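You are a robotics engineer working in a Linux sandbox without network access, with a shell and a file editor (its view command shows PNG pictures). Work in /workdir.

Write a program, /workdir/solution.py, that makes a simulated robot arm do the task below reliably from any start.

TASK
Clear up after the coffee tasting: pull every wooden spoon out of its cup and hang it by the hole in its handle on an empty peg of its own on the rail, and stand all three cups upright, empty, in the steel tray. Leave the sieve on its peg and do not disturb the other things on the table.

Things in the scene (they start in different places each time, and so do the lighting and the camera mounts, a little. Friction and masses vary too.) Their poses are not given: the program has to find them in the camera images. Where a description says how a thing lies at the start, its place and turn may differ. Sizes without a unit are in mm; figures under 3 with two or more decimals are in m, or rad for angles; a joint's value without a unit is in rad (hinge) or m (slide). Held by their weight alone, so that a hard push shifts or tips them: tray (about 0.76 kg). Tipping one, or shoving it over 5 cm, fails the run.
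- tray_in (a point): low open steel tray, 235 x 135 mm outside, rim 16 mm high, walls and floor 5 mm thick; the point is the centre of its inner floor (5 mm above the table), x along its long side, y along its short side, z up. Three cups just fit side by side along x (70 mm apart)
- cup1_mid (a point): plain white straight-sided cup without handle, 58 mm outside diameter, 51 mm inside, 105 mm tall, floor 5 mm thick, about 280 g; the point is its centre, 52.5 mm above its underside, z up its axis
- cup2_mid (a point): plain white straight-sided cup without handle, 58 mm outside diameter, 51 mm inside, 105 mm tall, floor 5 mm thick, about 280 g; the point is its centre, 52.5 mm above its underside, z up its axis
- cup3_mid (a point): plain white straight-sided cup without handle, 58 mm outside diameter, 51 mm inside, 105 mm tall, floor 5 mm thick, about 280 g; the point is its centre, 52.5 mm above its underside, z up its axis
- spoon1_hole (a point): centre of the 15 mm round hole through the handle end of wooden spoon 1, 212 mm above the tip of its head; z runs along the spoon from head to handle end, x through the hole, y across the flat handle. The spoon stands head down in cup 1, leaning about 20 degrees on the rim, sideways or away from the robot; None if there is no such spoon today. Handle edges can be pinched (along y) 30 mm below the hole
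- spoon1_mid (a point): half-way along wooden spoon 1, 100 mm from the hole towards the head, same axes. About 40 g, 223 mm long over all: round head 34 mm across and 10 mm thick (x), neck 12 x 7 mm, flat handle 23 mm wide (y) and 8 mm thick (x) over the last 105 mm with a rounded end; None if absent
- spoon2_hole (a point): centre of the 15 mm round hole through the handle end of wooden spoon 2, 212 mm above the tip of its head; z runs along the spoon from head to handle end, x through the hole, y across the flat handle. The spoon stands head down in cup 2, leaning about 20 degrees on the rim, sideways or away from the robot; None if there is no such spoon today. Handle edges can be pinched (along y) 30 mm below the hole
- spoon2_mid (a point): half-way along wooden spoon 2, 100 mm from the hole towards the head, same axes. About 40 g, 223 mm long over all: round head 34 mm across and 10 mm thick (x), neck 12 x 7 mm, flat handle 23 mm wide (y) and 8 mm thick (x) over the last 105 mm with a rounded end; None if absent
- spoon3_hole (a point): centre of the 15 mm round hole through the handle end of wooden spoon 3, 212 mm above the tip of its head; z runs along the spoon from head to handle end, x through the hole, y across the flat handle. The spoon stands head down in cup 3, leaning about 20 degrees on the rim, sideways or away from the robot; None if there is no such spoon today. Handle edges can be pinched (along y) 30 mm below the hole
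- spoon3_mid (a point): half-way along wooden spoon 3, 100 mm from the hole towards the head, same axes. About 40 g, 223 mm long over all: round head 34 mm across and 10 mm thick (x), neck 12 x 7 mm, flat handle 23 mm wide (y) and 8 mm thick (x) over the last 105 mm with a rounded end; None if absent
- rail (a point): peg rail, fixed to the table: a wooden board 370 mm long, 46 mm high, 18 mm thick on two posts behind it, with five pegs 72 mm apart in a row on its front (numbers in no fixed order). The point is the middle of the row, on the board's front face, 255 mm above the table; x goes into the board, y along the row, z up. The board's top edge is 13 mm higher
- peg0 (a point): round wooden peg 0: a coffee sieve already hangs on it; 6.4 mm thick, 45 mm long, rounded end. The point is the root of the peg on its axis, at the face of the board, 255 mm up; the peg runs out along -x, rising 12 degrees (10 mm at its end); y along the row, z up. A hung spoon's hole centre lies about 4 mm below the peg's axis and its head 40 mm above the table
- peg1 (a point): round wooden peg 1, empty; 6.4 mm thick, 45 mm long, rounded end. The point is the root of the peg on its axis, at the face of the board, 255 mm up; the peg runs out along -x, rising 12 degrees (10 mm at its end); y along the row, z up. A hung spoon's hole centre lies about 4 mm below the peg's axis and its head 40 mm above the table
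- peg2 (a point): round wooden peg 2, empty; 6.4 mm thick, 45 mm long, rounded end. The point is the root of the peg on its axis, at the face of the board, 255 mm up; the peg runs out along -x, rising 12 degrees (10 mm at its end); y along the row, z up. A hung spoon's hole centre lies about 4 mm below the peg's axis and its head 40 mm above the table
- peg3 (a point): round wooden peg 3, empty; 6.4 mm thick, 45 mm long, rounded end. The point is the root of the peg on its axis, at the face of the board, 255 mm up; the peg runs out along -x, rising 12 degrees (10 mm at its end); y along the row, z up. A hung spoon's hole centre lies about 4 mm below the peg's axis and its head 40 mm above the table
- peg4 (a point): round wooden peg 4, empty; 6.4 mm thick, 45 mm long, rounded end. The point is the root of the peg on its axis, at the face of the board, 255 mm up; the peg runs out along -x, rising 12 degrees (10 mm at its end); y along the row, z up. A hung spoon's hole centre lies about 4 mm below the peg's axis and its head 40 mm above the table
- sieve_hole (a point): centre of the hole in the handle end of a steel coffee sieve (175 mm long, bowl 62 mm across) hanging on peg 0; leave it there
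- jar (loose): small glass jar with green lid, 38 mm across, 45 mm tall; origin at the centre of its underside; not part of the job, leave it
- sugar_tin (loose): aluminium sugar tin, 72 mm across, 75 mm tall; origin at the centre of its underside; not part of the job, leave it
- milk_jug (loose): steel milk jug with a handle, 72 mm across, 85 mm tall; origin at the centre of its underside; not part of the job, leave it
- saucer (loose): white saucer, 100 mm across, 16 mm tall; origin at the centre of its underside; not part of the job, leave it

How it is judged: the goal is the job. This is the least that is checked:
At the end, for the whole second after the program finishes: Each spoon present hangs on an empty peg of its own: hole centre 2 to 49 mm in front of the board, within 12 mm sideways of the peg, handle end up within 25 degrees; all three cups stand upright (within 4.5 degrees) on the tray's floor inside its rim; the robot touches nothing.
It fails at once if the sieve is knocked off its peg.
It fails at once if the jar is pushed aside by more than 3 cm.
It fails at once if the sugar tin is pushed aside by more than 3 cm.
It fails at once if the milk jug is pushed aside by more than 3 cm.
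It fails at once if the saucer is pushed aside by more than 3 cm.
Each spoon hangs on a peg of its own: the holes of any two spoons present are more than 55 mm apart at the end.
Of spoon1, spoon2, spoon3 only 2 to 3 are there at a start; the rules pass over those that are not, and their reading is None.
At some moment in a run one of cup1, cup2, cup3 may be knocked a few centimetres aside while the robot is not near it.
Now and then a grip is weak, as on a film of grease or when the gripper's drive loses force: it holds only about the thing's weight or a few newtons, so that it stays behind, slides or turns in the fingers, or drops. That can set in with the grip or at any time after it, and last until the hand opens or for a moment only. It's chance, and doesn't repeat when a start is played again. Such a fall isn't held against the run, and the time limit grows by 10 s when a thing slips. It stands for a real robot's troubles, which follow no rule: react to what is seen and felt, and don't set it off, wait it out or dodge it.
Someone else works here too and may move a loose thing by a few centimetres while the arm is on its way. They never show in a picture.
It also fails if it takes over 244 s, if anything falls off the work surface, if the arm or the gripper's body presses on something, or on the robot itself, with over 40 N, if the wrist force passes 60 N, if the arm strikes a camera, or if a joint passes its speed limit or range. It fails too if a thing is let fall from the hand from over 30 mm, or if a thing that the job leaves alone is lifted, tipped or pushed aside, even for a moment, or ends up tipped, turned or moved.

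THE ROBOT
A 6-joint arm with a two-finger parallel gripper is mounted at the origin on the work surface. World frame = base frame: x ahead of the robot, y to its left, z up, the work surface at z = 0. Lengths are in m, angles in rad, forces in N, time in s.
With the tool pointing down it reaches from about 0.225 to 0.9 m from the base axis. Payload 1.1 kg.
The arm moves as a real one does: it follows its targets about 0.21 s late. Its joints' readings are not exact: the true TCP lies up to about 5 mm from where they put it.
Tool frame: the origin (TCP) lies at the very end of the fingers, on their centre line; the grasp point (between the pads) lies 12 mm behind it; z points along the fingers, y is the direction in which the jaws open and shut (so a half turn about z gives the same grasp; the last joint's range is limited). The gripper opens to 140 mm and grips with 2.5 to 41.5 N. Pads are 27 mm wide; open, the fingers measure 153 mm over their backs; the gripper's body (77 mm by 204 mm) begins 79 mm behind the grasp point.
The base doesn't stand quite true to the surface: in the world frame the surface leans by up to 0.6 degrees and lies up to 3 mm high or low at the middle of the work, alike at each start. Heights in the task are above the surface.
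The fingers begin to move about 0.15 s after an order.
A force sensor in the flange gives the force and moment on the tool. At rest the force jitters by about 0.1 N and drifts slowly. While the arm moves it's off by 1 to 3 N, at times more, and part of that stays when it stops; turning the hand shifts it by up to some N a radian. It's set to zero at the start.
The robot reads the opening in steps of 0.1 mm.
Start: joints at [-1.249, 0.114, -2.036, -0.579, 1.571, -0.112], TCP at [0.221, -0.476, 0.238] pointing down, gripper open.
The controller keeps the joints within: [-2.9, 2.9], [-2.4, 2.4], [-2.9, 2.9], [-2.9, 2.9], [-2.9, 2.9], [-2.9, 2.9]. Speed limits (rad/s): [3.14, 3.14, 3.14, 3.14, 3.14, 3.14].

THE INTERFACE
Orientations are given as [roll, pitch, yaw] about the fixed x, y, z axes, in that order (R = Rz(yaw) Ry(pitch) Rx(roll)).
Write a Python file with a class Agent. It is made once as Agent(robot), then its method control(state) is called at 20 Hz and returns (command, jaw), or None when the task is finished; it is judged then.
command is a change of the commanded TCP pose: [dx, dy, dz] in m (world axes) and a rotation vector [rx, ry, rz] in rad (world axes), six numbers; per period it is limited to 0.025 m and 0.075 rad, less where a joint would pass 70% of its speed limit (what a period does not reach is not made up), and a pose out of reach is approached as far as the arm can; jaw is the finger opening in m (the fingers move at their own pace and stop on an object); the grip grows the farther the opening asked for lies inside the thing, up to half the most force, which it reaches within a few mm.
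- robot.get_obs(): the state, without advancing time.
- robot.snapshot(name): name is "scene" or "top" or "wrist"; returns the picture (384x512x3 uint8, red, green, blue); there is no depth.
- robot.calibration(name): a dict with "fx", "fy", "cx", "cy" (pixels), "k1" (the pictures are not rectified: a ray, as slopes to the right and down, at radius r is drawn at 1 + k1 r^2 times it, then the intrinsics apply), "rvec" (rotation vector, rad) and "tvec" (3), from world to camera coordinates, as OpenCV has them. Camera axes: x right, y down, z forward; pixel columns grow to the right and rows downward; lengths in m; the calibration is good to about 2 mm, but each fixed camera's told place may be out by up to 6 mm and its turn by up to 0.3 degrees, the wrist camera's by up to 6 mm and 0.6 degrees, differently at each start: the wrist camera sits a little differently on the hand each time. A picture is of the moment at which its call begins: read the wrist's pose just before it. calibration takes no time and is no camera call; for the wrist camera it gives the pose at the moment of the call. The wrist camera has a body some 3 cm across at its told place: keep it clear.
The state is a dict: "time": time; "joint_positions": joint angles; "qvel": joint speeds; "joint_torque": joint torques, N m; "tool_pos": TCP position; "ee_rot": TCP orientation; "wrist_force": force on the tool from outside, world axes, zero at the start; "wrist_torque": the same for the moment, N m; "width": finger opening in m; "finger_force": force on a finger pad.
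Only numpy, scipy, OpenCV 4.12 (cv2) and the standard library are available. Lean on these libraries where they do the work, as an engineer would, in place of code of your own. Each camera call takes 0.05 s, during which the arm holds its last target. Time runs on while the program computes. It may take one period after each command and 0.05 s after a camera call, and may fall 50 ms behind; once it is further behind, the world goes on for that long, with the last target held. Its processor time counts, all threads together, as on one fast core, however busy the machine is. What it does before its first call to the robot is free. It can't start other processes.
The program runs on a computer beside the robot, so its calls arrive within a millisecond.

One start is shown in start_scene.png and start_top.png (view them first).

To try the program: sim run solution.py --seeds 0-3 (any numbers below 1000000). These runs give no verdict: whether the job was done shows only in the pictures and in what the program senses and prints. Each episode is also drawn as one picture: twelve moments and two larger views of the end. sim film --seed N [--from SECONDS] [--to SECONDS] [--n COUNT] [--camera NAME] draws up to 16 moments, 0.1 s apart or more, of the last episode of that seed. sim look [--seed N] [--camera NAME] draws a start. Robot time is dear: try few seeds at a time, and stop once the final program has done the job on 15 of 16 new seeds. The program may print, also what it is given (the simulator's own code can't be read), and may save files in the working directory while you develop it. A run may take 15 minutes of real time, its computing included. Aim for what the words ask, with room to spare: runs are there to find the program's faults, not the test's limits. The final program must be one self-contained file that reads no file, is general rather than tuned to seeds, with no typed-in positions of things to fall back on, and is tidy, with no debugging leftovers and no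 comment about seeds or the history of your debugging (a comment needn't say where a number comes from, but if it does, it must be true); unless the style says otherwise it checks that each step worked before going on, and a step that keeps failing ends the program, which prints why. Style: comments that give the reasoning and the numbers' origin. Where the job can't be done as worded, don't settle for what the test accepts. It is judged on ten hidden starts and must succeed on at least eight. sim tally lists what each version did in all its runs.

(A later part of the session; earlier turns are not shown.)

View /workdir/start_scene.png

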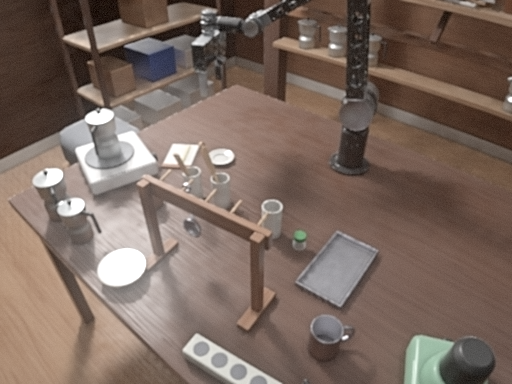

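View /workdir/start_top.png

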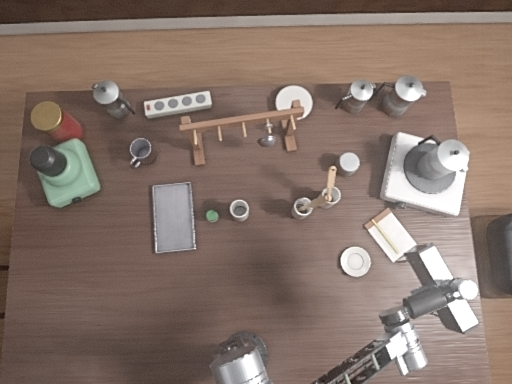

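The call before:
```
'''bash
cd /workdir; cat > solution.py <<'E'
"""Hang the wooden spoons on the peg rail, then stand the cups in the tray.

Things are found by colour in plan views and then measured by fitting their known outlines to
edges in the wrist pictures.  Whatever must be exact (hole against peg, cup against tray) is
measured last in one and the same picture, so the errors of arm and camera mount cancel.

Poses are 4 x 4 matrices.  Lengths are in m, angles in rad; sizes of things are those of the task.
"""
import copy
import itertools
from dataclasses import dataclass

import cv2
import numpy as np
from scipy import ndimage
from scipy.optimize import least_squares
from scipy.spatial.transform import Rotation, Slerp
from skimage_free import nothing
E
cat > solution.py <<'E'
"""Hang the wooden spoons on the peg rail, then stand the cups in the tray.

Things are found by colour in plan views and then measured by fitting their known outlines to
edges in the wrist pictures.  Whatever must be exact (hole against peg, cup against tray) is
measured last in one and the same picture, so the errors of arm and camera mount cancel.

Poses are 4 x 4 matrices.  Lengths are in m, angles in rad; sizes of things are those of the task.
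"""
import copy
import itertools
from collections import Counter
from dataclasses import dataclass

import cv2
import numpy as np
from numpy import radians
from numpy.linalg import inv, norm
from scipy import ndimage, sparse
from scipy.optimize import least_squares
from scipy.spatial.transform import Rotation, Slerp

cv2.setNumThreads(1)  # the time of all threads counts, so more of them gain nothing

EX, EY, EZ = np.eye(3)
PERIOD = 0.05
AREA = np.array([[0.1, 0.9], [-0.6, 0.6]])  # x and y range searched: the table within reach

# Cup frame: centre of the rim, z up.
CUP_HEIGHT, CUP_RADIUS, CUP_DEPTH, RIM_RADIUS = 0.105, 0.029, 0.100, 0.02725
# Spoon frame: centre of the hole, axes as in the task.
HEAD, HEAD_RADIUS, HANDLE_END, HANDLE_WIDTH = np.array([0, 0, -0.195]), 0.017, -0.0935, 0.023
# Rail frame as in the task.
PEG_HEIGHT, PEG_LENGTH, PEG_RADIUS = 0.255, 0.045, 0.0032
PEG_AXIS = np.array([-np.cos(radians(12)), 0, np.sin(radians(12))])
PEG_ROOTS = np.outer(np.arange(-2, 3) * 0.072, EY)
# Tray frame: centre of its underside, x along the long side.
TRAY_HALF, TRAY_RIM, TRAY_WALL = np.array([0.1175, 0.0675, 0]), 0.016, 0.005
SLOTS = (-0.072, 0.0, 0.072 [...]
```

            fixed = [self.look("top"), self.look("scene")]
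            self.rail, self.tray = find_rail(fixed[0]), find_tray(fixed[:1])
        # An arc at mid reach, 9 cm above the rail, with the camera (15 degrees off the tool) plumb.
        stops = [pointing_down((0.47 * np.cos(a), 0.47 * np.sin(a), 0.36), 0.4 * a, radians(15))
                 for a in radians([-38, -15, 8, 31])]
        stops.sort(key=lambda stop: stop[1, 3], reverse=bool(self.target[1, 3] > 0))
        views = []
        for stop in stops:
            if first or views:
                yield from self.move(raised(self.target, stop[2, 3] - self.target[2, 3]), stop, speed=0.4)
            else:
                yield from self.travel(stop)
            views.append(self.look())
        if first:
            self.mount = calibrate_mount(views)
            for view in views:
                view.correct_mount(self.mount)
            self.rail, quality = fit_rail(views, self.rail)
            if quality < 0.4:
                raise GiveUp("the rail's pegs were not found")
            self.sieve = find_sieve(views + fixed[:1], self.rail)
        else:
            fixed = [self.look("top"), self.look("scene")]
        rims = [fit_rim(views, rim) for rim in find_rims(views, self.table() + CUP_HEIGHT + 0.002)[:4]]
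        self.cups = [Cup(rim, find_standing_spoon(views, rim)) for rim, quality in rims if quality > 0.4][:3]
        self.measure_tray(views, [cup.rim for cup in self.cups])
        hung = {peg: find_hung_spoon(views, self.rail, peg) for peg in range(5) if peg != self.sieve}
        self.hung = {peg: spoon for peg, spoon in hung.items() if spoon is not None}
        self.spoon_count = max(self.spoon_count or 2, len(self.hung) + sum(cup.spoon is not None for cup in self.cups))
        # What is known by its shape is taken out of the clutter.
        clutter = find_clutter(views + fixed)
        known = np.all(abs(apply(inv(self.tray), clutter[:, :3]))[:, :2] < TRAY_HALF[:2] + 0.012, axis=1)
        for cup in self.cups:
            known |= norm(clutter[:, :2] - cup.rim[:2, 3], axis=1) < CUP_RADIUS + 0.02
        known |= np.all(abs(apply(inv(self.rail), clutter[:, :3]))[:, :2] < (0.06, 0.2), axis=1)
        self.clutter = clutter[~known]

    def table(self):
        return self.rail[2, 3] - PEG_HEIGHT

    def measure_tray(self, views, rims):
        views = [view.without(rims) for view in views]
        tray, quality = fit_tray(views, find_tray(views, self.tray))
        if quality < 0.5:
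            raise Setback("the tray was not recognised")
        self.tray = tray

    def in_tray(self, cup):
        place = apply(inv(self.tray), cup.rim[:3, 3])
        return np.all(abs(place[:2]) < TRAY_HALF[:2] - TRAY_WALL - CUP_RADIUS + 0.002)

    def measure_cup(self, views, cup):
        """Find a cup again near its last place."""
        others = [other for other in self.cups if other is not cup]
        rims = [rim for rim in find_rims(views, cup.rim[2, 3]) if distance(rim, cup.rim) < 0.08
                and all(distance(rim, other.rim) > 0.04 for other in others)]
        rim, quality = fit_rim(views, rims[0], height=0.002) if rims else (None, 0)
        if quality < 0.4:
            raise Setback("a cup is not where it was")
        cup.rim = rim

    def obstacles(self, *left_out):
        """Everything on the table as balls, except the cups, spoons or rail that are left out."""
        things = [(cup, balls(cup.rim, -0.08 * EZ, -0.025 * EZ, CUP_RADIUS + 0.001)) for cup in self.cups]
        spoons = [cup.spoon for cup in self.cups if cup.spoon is not None] + list(self.hung.values())
        things += [(spoon, balls(spoon, HEAD, 0 * EZ, 0.013)) for spoon in spoons]
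        rods = [((0.009, -0.18, z), (0.009, 0.18, z), 0.011) for z in (0.004, -0.01, -0.024)]
        rods += [(root, root + 0.042 * PEG_AXIS, 0.005) for root in PEG_ROOTS]
        for y in (-0.16, 0.16):  # posts and feet, as measured in the pictures
            rods += [((0.03, y, 0), (0.03, y, -0.24), 0.018), ((-0.03, y, -0.25), (0.07, y, -0.25), 0.016)]
        things += [(self.rail, balls(self.rail, *rod)) for rod in rods]
        hook = PEG_ROOTS[self.sieve] - 0.02 * EX
        sieve = [balls(self.rail, hook, hook - 0.1 * EZ, 0.018), balls(self.rail, hook - 0.135 * EZ, hook - 0.135 * EZ, 0.036)]
        return np.concatenate([self.clutter, *sieve] + [
            shape for thing, shape in things if not any(thing is other for other in left_out)])

    # ------------------------------------------------------------------------------- spoons

    def hang_spoons(self):
        while waiting := [cup for cup in self.cups if cup.spoon is not None]:
            cup = max(waiting, key=lambda cup: self.plan_spoon_grasp(cup)[0])
            held = yield from self.pull_spoon(cup)
            yield from self.hang(held)
        if len(self.hung) < self.spoon_count:
            raise Setback("a spoon is missing")

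    @staticmethod
    def spoon_grip(angle):
        """Tool pose in the spoon's frame: pinching the edges 30 mm below the hole, at an angle to the handle."""
        return pointing_down(-0.03 * EZ, 0, angle) @ GRASP_POINT

    @staticmethod
    def way_out(cup, tool):
        """Along the spoon until its head is on the cup's axis, then straight up, clear of the wall."""
        centred = frame((*(cup.rim[:3, 3] - apply(cup.spoon, HEAD))[:2], 0.04)) @ tool
        return [centred, raised(centred, 0.085)]

    def plan_spoon_grasp(self, cup):
        """(merit, grip) of the best way to take a spoon.

        The hand comes from the side that the spoon leans away from, at about 55 degrees to the
        handle.  That keeps it off the rail, and lets the camera see hole and peg when hanging.
        """
        obstacles, options = self.obstacles(cup.spoon), []
        for degrees in (55, 50, 62, 45, 68):
            grip = self.spoon_grip(radians(degrees))
            tool = cup.spoon @ grip
            room = clearance([tool @ frame(-0.08 * EZ), tool, *self.way_out(cup, tool)], 0.055, obstacles)
            options.append((min(room, 0.025) - 0.0005 * abs(degrees - 55), room, grip))
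        merit, room, grip = max(options, key=lambda option: option[0])
        # Spoons near the rail go first: they would be in the way of hanging the others.
        return merit + 0.01 * apply(inv(self.rail), cup.spoon[:3, 3])[0], room, grip

    def pull_spoon(self, cup):
        """Take the spoon out of a cup; returns its pose in the tool frame."""
        self.jaw = 0.055
        for _ in range(3):
            _, room, grip = self.plan_spoon_grasp(cup)
            if room < 0.003:
                raise Setback("there is no room to grasp a spoon")
            expected, views = cup.spoon, []
            standoff = cup.spoon @ grip @ frame(-0.08 * EZ)
            # A look from the side first: it shows the lean and the twist of the handle.
            side = max((raised(standoff @ frame(y * EY), 0.05) for y in (-0.07, 0.07)),
                       key=lambda pose: min(clearance([pose, standoff], self.jaw, self.obstacles()), 0.04)
                       - 0.01 * distance(pose, self.target))
            yield from self.travel(side)
            views.append(self.look())
            yield from self.move(standoff, speed=0.2)
            views.append(self.look())
            self.measure_cup(views[1:], cup)
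            cup.spoon = find_standing_spoon(views[1:], cup.rim)
            if cup.spoon is None:
                raise Setback("a spoon is not in its cup")
            if distance(cup.spoon, expected) < 0.012:
                break
        else:
            raise Setback("a spoon does not keep its place")
        cup.rim, _ = fit_rim(views, cup.rim)
        cup.spoon, _ = fit_standing_spoon(views, cup.spoon, cup.rim)
        tool = cup.spoon @ grip
        yield from self.move(tool @ frame(-0.05 * EZ), tool, speed=0.1, force_limit=10)
        view = self.look()
        spoon, quality = fit_standing_spoon([view], cup.spoon, cup.rim)
        if quality < 0.4 or distance(spoon, cup.spoon) > 0.006:
            raise Setback("the spoon is not between the fingers")
        yield from self.grip(HANDLE_WIDTH)
        held = inv(view.hand) @ spoon
        held = frame(-apply(held, -0.03 * EZ)[1] * EY) @ held  # the fingers have centred it
        yield from self.move(*self.way_out(cup, self.target), speed=0.1, force_limit=12)
        cup.spoon = None
        return self.measure_held_spoon(self.look(), held)

    def measure_held_spoon(self, view, held):
        """Pose of the spoon in the hand.  It can only have slid along itself or turned between the pads."""
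        pinch = frame(apply(inv(held), -GRASP_POINT[:3, 3]) * EZ)
        start, score = best_spoon([view], [view.hand @ held @ pinch @ frame(rotvec=turn * EY) @ frame(slide * EZ) @ inv(pinch)
                                           for turn in radians(np.arange(-30, 31, 3)) for slide in np.arange(-0.03, 0.021, 0.002)])
        options = []
        for guess in (view.hand @ held, start):
            def outline(eye):
                points, along, outward = SPOON_OUTLINE(eye + pinch[:3, 3])
                return points - pinch[:3, 3], along, outward
            pose, quality = fit([view], outline, wood_edge, view.hand @ held @ pinch,
                                (0.0001, 0.001, 0.01, 0.03, 0.1, 0.05), (5, 2.5, 1.5), start=guess @ pinch, swell=0.7)
            options.append((quality, pose @ inv(pinch)))
        quality, pose = options[options[1][0] > options[0][0] + 0.1]
        if quality < 0.3:
            raise Setback("the spoon is not seen in the hand")
        return inv(view.hand) @ pose

    @staticmethod
    def on_peg(rail, peg, out, held):
        """Tool pose that puts the hole on a peg's axis, out from its root.

        The spoon leans half the peg's 12 degrees: the peg goes through nearly square, and the
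        head stays well away from the cups.
        """
        return rail @ frame(PEG_ROOTS[peg] + out * PEG_AXIS, radians(6) * EY) @ inv(held)

    def plan_hanging(self, held):
        """The free peg with most room, and the way to the place in front of it."""
        obstacles, without_rail, options = self.obstacles(), self.obstacles(self.rail), []
        for peg in set(range(5)) - set(self.hung) - {self.sieve}:
            front, threaded = (self.on_peg(self.rail, peg, out, held) for out in (0.075, 0.024))
            room = clearance([front, threaded], 0.045, without_rail, held)
            for lift in (0, 0.11):  # over the cups only, or over the other spoons too
                way = [raised(self.target, lift), raised(front, 0.08 + lift), front]
                gap = min(room, clearance([self.target, *way], HANDLE_WIDTH, obstacles, held))
                options.append((min(gap, 0.02) - 0.03 * lift - 0.005 * distance(front, self.target), gap, peg, way))
        _, gap, peg, way = max(options, key=lambda option: option[0])
        if gap < 0.002:
            raise GiveUp("no free peg can be reached with the spoon")
        return peg, way

    def hang(self, held):
        peg, way = self.plan_hanging(held)
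        yield from self.move(*way, speed=0.25)
        rail, aim = self.rail, np.zeros(3)
        for attempt in range(5):
            # Line up with the hole 11 mm short of the peg's tip, until a new look agrees.
            for _ in range(4):
                view = self.look()
                held = self.measure_held_spoon(view, held)
                rail, quality = fit_rail([view], rail)
                if quality < 0.3:
                    raise GiveUp("the pegs are not seen from in front of the rail")
                ready = frame(aim) @ self.on_peg(rail, peg, 0.060, held)
                error = ready @ inv(view.hand)
                if norm(apply(ready, held[:3, 3]) - apply(view.hand, held[:3, 3])) < 0.0015:
                    break
                yield from self.move(error @ self.target, speed=0.05, force_limit=10)
            # 24 mm from the board the finger tips, which stand out 17 mm, are still clear of it.
            ready, along = error @ self.target, rail[:3, :3] @ PEG_AXIS
            force = yield from self.try_move([frame(0.004 * -along) @ ready, frame(0.036 * -along) @ ready], 0.025, 6)
            if force is None:
                now = self.measure_held_spoon(self.look(), held)
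                if distance(now, held) < 0.004:
                    break  # the handle is past the tip and nothing pushed it: the peg is in the hole
            yield from self.move(ready, speed=0.04)
            # The round tip pushes the hole's edge towards the middle; a flat miss is mostly in height.
            sideways = np.zeros(3) if force is None else force - along * (force @ along)
            aim = aim + 0.003 * unit(sideways) if norm(sideways) > 3 else (0.004, -0.004)[attempt % 2] * EZ
            print(f"{self.state['time']:.0f} s: the peg missed the hole")
        else:
            raise GiveUp("the peg does not go through the spoon's hole")
        yield from self.let_hang(rail, peg)

    def let_hang(self, rail, peg):
        yield from self.try_move([raised(self.target, -0.003)], 0.015, 4)
        yield from self.release(0.045)
        yield from self.move(self.target @ frame(-0.07 * EZ), speed=0.12)
        spoon = find_hung_spoon([self.look()], rail, peg)
        if spoon is None:
            raise Setback("the spoon did not stay on the peg")
        self.hung[peg] = spoon

    # --------------------------------------------------------------------------------- cups

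    def slot_of(self, cup):
        x = apply(inv(self.tray), cup.rim[:3, 3])[0]
        return next((slot for slot in SLOTS if self.in_tray(cup) and abs(x - slot) < 0.008), None)

    def slot_pose(self, slot):
        return self.tray @ frame((slot, 0, TRAY_WALL + CUP_HEIGHT))

    def stow_cups(self):
        while not all(self.in_tray(cup) for cup in self.cups):
            # The nearest cup goes first, which clears the way for the rest, and to the farthest slot.
            cup = min((cup for cup in self.cups if self.slot_of(cup) is None), key=lambda cup: distance(cup.rim, self.tray))
            free = [slot for slot in SLOTS if all(distance(other.rim, self.slot_pose(slot)) > 0.063
                                                  for other in self.cups if other is not cup)]
            if not free:
                raise GiveUp("the tray has no free place")
            yield from self.stow(cup, max(free, key=lambda slot: norm(self.slot_pose(slot)[:2, 3])))
        if len(self.cups) < 3:
            raise Setback("a cup is missing")

    # The pads reach 30 mm down the cup and it is carried 55 mm up: if it slips it falls free of the
    # fingers, so that they cannot drag it over, and not far enough to topple.
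    CUP_BITE, CUP_LIFT, CUP_OPENING = 0.03, 0.055, 0.09

    def cup_tool(self, rim, yaw, tilt):
        return pointing_down(rim[:3, 3] + (0.012 - self.CUP_BITE) * EZ, yaw, tilt) @ GRASP_POINT

    def plan_cup_grasp(self, cup, slot):
        """(tilt, yaw at the cup, yaw at the tray) that leave the hand most room at both ends."""
        obstacles, options = self.obstacles(cup), []
        for tilt in radians([0, 12, 24]):
            ends = []
            for rim, wish in ((cup.rim, heading(self.rail[:3, 0])), (self.slot_pose(slot), heading(self.tray[:3, 0]))):
                choices = []
                for turn in radians([0, -20, 20, -40, 40, -65, 65, -90, 90]):
                    tool = self.cup_tool(rim, wish + turn, tilt)
                    room = clearance([tool, raised(tool, 0.09)], self.CUP_OPENING, obstacles)
                    choices.append((min(room, 0.025) - 0.005 * abs(turn), room, wish + turn))
                    if room > 0.025:
                        break
                ends.append(max(choices))
            options.append((ends[0][0] + ends[1][0] - 0.005 * abs(tilt - radians(12)), min(ends[0][1], ends[1][1]),
                            tilt, ends[0][2], ends[1][2]))
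        _, room, *grasp = max(options)
        if room < 0.002:
            raise Setback("there is no room to grasp a cup")
        return grasp

    def measure_held_cup(self, view, held):
        """Pose of the cup's rim in the hand, where it may have slid down or swung."""
        prior = view.hand @ held
        rim, quality = max((fit_rim([view], prior, 0.01, 0.03, start=raised(prior, -slide)) for slide in (0, 0.012, 0.024)),
                           key=lambda result: result[1])
        if quality < 0.4:
            raise Setback("the cup is not seen in the hand")
        return inv(view.hand) @ rim

    def carry_way(self, cup, held, slot, yaw, tilt):
        """Tool poses that carry the held cup, low and around things, to above its slot."""
        obstacles = self.obstacles(cup)
        start, goal = (self.target @ held)[:3, 3], self.slot_pose(slot)[:3, 3]
        corners, room = cup_route(start[:2], goal[:2], obstacles[obstacles[:, 2] > 0.03])
        done = np.r_[0, np.cumsum(norm(np.diff(corners, axis=0), axis=1))]
        first_yaw = heading(self.target[:3, 0])
        ways = []
        for lift in [self.CUP_LIFT] * int(room > 0.006) + [0.125, 0.2]:
            for power in (1, 0.3, 3):  # turn the hand evenly, early or late
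                way = [pointing_down((0, 0, 0), first_yaw + (yaw - first_yaw) * share ** power, tilt)
                       for share in done / done[-1]]
                way = [frame((*xy, self.table() + CUP_HEIGHT + lift) - apply(pose, held[:3, 3])) @ pose
                       for xy, pose in zip(corners, way)]
                ways.append((clearance(way, 2 * CUP_RADIUS, obstacles), way))
                if ways[-1][0] > 0.012:
                    return way
        return max(ways, key=lambda option: option[0])[1]

    def stow(self, cup, slot):
        self.jaw = self.CUP_OPENING
        for _ in range(3):
            tilt, yaw, tray_yaw = self.plan_cup_grasp(cup, slot)
            expected = cup.rim
            yield from self.travel(raised(self.cup_tool(cup.rim, yaw, tilt), 0.065))
            view = self.look()
            self.measure_cup([view], cup)
            if distance(cup.rim, expected) < 0.01:
                break
        else:
            raise Setback("a cup does not keep its place")
        if find_standing_spoon([view], cup.rim) is not None:
            raise Setback("a cup still holds a spoon")
        tool = self.cup_tool(cup.rim, yaw, tilt)
        yield from self.move(raised(tool, 0.045), tool, speed=0.08, force_limit=9)
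        yield from self.grip(2 * CUP_RADIUS)
        gripped = inv(self.tool()) @ cup.rim
        yield from self.move(raised(tool, self.CUP_LIFT), speed=0.1)
        held = self.measure_held_cup(self.look(), gripped)
        if distance(held, gripped) > 0.008:
            raise Setback("the cup slides in the fingers")

        # The tray may be moved at any time: look at it from 13 cm away and again above the slot.
        way = densify(self.carry_way(cup, held, slot, tray_yaw, tilt), 8)
        far = [pose for pose in way if distance(pose, way[-1]) > 0.13]
        if far:
            yield from self.move(*far, speed=0.18)
        held = self.measure_at_tray(cup, held)
        yield from self.move(*self.carry_way(cup, held, slot, tray_yaw, tilt), speed=0.12, force_limit=12)
        held = self.measure_at_tray(cup, held)
        rim = self.tool() @ held
        down = frame(self.slot_pose(slot)[:3, 3] - rim[:3, 3]) @ self.target
        yield from self.move(raised(down, self.target[2, 3] - down[2, 3]), raised(down, 0.008), speed=0.06, force_limit=9)
        yield from self.try_move([raised(down, -0.006)], 0.012, 5)
        yield from self.release(self.CUP_OPENING)
        yield from self.move(raised(self.target, 0.065), speed=0.15)
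        cup.rim = self.slot_pose(slot)
        self.measure_cup([self.look()], cup)
        if self.slot_of(cup) != slot:
            raise Setback("the cup does not stand in its place in the tray")

    def measure_at_tray(self, cup, held):
        """Measure the tray, the cups in it and the held cup; returns the last."""
        view = self.look()
        held = self.measure_held_cup(view, held)
        cup.rim = view.hand @ held
        inside = [other for other in self.cups if other is not cup and self.in_tray(other)]
        before = self.tray
        self.measure_tray([view], [cup.rim] + [other.rim for other in inside])
        for other in inside:
            other.rim = self.tray @ inv(before) @ other.rim
        return held
E
cat > dev/rec.py <<'E'
# development wrapper: records pictures and states, prints fits
import sys,pickle,os,time; sys.path.insert(0,'/workdir')
import numpy as np, solution as S
from solution import *
np.set_printoptions(precision=1,suppress=True,linewidth=200)
def eul(T): return Rotation.from_matrix(T[:3,:3]).as_euler('xyz',degrees=True)
def fmt(T): return '%s %s'%(T[:3,3]*1e3,eul(T))
class Robot:
    def __init__(s,r): s.r=r; s.shots=[]
    def get_obs(s): s.o=s.r.get_obs(); return s.o
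    def calibration(s,n): s.c=s.r.calibration(n); return s.c
    def snapshot(s,n): im=s.r.snapshot(n); s.shots.append((n,s.o,s.c,im)); return im
class Agent(S.Agent):
    PROBE=False; VERB=True
    def __init__(s,r):
        super().__init__(Robot(r)); s.log=[]; s.lines=[]
        for name in ('fit_rail','fit_tray','fit_rim','fit_standing_spoon','best_spoon'):
            def wrap(f,name=name):
                def g(*a,**k):
                    r=f(*a,**k); s.say(name,fmt(r[0]),'q %.2f'%r[1]); return r
                return g
            setattr(S,name,wrap(getattr(S,name)))
    def say(s,*a,loud=False):
        l='%.1f #%d '%(s.state['time'],len(s.robot.shots)-1)+' '.join(map(str,a)); s.lines.append(l)
        if loud: print(l)
    def control(s,st):
        s.log.append(st)
        try: r=super().control(st)
        except Exception:
            import traceback; print(traceback.format_exc()); r=None
        if r is None:
            tag='%05d'%(abs(s.robot.r.calibration('top')['tvec'][1])*1e8%100000)
            pickle.dump((s.robot.shots,s.log),open(f'/workdir/data/run_{tag}.pkl','wb')); open(f'/workdir/data/run_{tag}.txt','w').write('\n'.join(s.lines)+'\n'); print('saved',tag)
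        return r
    def survey(s):
        yield from super().survey()
        s.say('survey: sieve',s.sieve,'hung',list(s.hung),'cups',[(list((c.rim[:3,3]*1e3).round().astype(int).tolist()),None if c.spoon is None else int(np.degrees(heading(c.spoon[:3,2])))) for c in s.cups],'clutter',len(s.clutter),'in tray',[(apply(inv(s.tray),c.rim[:3,3])*1e3).round().tolist() for c in s.cups if s.in_tray(c)],loud=True)
    def measure_held_spoon(s,v,h):
        r=super().measure_held_spoon(v,h); s.say('held spoon',fmt(h),'->',fmt(r)); return r
    def try_move(s,path,speed,lim):
        n=len(s.log); f0=s.state['wrist_force']; r=yield from super().try_move(path,speed,lim)
        s.say('move v',speed,'lim',lim,'maxF %.1f'%max(norm(x['wrist_force']-f0) for x in s.log[n:]),'stop',r,'err',(s.tool()[:3,3]-s.target[:3,3])*1e3,'ff %.1f w %.1f'%(s.state['finger_force'],s.state['width']*1e3)); return r
    def let_hang(s,rail,peg):
        if s.PROBE:
            T=s.target; p0=s.state['tool_pos']; out=[]
            for ax in (EZ,-EZ):
                yield from s.try_move([frame(ax*.012)@T],.005,4.5); out.append(max((x['tool_pos']-p0)@ax*1e3 for x in s.log[-10:]))
                yield from s.move(T,speed=.02)
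            s.say('PROBE peg',peg,'up %.1f down %.1f -> hole high by %.1f'%(*out,(out[1]-out[0])/2),loud=True)
        yield from super().let_hang(rail,peg)
E
cat > dev/recp.py <<'E'
import sys; sys.path.insert(0,'/workdir/dev')
import rec
class Agent(rec.Agent): PROBE=True
E
cat > dev/go.sh <<'E'
#!/bin/bash
# usage: go.sh program seeds
cd /workdir; sim run $1 --seeds $2 > data/last.out 2>&1; cat data/last.out >> data/all.out
awk '/^seed [0-9]+:/{s=$2; sub(":","",s)} /saved/{print s,$2}' data/last.out | while read s t; do mv data/run_$t.pkl data/r$s.pkl; mv data/run_$t.txt data/r$s.txt; done
grep -v "saved\|printed:" data/last.out
E
chmod +x dev/go.sh
cat > dev/off.py <<'E'
import sys; sys.path.insert(0,'/workdir')
import pickle,time,numpy as np,cv2,solution as S
from solution import *
from rec import eul,fmt
def load(f,idx=None):
    sh=pickle.load(open(f,'rb'))[0]; V=[]
    for n,o,c,im in sh:
        v=View(im,c); v.rgb=cv2.undistort(im,v.matrix,np.array([c['k1'],0,0,0])); v.t=o['time']
        if n=='wrist': v.hand=S.Agent.tool(None,o); v.opening=o['width']
        V.append(v)
    C=calibrate_mount([V[i] for i in (idx or range(2,6))])
    for v in V:
        if v.hand is not None: v.correct_mount(C)
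    return V
def sheet(ims,cols,f='/workdir/dev/m.png'):
    h=max(i.shape[0] for i in ims); w=max(i.shape[1] for i in ims)
    ims=[cv2.copyMakeBorder(i,0,h-i.shape[0],0,w-i.shape[1],0) for i in ims]
    while len(ims)%cols: ims.append(np.zeros_like(ims[0]))
    cv2.imwrite(f,np.vstack([np.hstack(ims[i:i+cols]) for i in range(0,len(ims),cols)]))
def overlay(v,pts,z=1,col=(0,255,0),im=None):
    if im is None:
        im=cv2.resize((v.rgb[...,::-1]*(.55+.45*v.valid[...,None])).astype(np.uint8),None,fx=z,fy=z,interpolation=cv2.INTER_CUBIC)
    for p in v.project(np.array(pts)): cv2.circle(im,tuple(np.clip((p+.5)*z,-9e3,9e3).astype(int).tolist()),1,col,-1)
    return im
E
cat > dev/t1.py <<'E'
from off import *
L=pickle.load(open('../data/close_1.pkl','rb'))[1]
P=np.array([S.Agent.tool(None,o) for o in L]); q,u,_=solve_arm(P); print('ik err',abs(q-[o['joint_positions'] for o in L]).max(),u.mean())
ims=[];im2=[]
for k in range(6):
    V=load(f'../data/survey_{k}.pkl',range(3,7)); W=V[3:7]; t=time.time()
    r0=find_rail(V[0]); r,q=fit_rail(W,r0); t0=find_tray(V[:1]); tr,q2=fit_tray(W,find_tray(W,t0))
    print(k,fmt(r),'%.2f'%q,fmt(tr),'%.2f'%q2,'sieve',find_sieve(W[:3]+V[:1],r))
    rims=[fit_rim(W,x) for x in find_rims(W,.103)]
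    for rim,q in rims: s=find_standing_spoon(W,rim); print('  ',fmt(rim),'%.2f'%q,None if s is None else fmt(s))
    print('   hung',[find_hung_spoon(W[:3],r,p) is not None for p in range(5)],time.time()-t)
    a=S.Agent(None); a.rail=r;a.tray=tr;a.sieve=find_sieve(W[:3]+V[:1],r);a.clutter=np.zeros((0,4))
    c=find_clutter(W[:3]+V[:2]); im=None
    for z,col in ((.035,(0,255,0)),(.07,(0,255,255)),(.12,(0,128,255)),(.17,(0,0,255))): im=overlay(V[0],c[c[:,2]==z,:3],2,col,im)
    ims.append(im[150:600,150:900])
    if k<3: im2+=[overlay(V[i],np.r_[a.obstacles()[:,:3],apply(r,np.linspace((0,-.185,.013),(0,.185,.013),60))],2) for i in (4,7)]
sheet(ims,2); sheet(im2[:4],2,'m2.png')
E
cd dev; python3 t1.py
```

View /workdir/dev/m.png

View /workdir/dev/m2.png

```text
ik err 0.0004563719257910659 1.0
0 [677.4 -80.7 251.5] [ 0.1 -0.  -8.2] 0.75 [544.9 250.7   0.4] [-0.  -0.   5.6] 0.98 sieve 3
   [ 481.5 -126.4  100.4] [0. 0. 0.] 0.67 None
   [ 488.8 -322.    98.9] [0. 0. 0.] 0.74 [ 511.1 -266.2  196.9] [-0.  22.2 69.1]
   [523.1  35.2 102.7] [ 0.  0. -0.] 0.59 [540.1  91.8 201.1] [ 3.9 21.4 83.4]
   hung [False, False, False, False, False] 2.0993781089782715
1 [627.4  46.7 253. ] [-0.1 -0.   7.8] 0.82 [440.2 276.2   1.6] [0.  0.  6.1] 1.00 sieve 1
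   [493.2  -9.2 102.8] [ 0. -0.  0.] 0.83 [517.7  45.8 201. ] [ 2.8 22.  70.3]
   [ 511.4 -278.6  101.6] [0. 0. 0.] 0.81 [ 569.6 -270.6  197.3] [10.3 21.7 31.4]
   [ 397.4 -228.2  102.5] [-0. -0. -0.] 0.78 [ 459.4 -229.6  200.4] [ 0.3 22.2 -0.2]
   hung [False, False, False, False, False] 2.275583505630493
2 [627.5 -52.4 252.7] [-0.1 -0.  -7. ] 0.90 [524.6 246.3   0.3] [-0.   0.   7.8] 0.99 sieve 1
   [ 449.7 -180.9  103. ] [ 0.  0. -0.] 0.91 [ 500.  -213.5  202.2] [ -0.5  21.1 -33.7]
   [ 473.  -388.1  101.7] [ 0.  0. -0.] 0.89 [ 532.2 -381.   197.1] [ 8.2 23.  26.7]
   [495.7 -36.3 102.6] [ 0. -0.  0.] 0.99 None
   hung [False, False, False, False, False] 2.2592389583587646
3 [643.4  -5.9 252.7] [-0.1 -0.   1.4] 0.93 [459.6 301.5   0.9] [0.  0.  2.6] 0.99 sieve 0
   [453.1  14.1 102.9] [ 0. -0. -0.] 0.99 None
   [ 411.5 -276.5  101.3] [ 0. -0.  0.] 0.84 [ 429.6 -334.2  200.2] [  0.3  21.5 -71.6]
   [ 501.7 -154.7  101.6] [ 0.  0. -0.] 0.89 [ 540.5 -200.7  200.4] [  0.5  21.6 -50.4]
   hung [False, False, False, False, False] 2.515442132949829
4 [666.8 -21.  251.6] [-0.2 -0.  -7.1] 0.82 [440.4 306.5   0.7] [0.  0.  1.1] 1.00 sieve 0
   [ 408.5 -318.   103. ] [ 0. -0.  0.] 0.87 [ 431.5 -372.5  201.4] [ -1.   22.  -71.8]
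   [ 442.7 -185.3  103.4] [0. 0. 0.] 0.78 [ 477.1 -138.9  201.4] [ 9.3 20.2 77.4]
   [420.7  15.7 103.1] [-0. -0. -0.] 0.96 None
   [ 726.6 -211.7  106.2] [-0. -0. -0.] 0.17 None
   hung [False, True, True, False, False] 2.366743564605713
5 [659.6   7.5 253.3] [-0.2 -0.  -3.8] 0.92 [416.4 269.9   1.6] [-0.  -0.  -6.4] 0.97 sieve 1
   [ 443.5 -280.6  101.3] [ 0. -0. -0.] 1.00 None
   [ 531.3 -210.2  101.2] [ 0. -0.  0.] 0.89 [ 559.6 -263.3  200.1] [  1.6  21.4 -57.4]
   [499.5  59.  103.1] [-0.  0.  0.] 0.89 [544.   17.5 200.3] [  2.1  22.9 -35.9]
   hung [False, False, False, False, False] 2.1571238040924072
```

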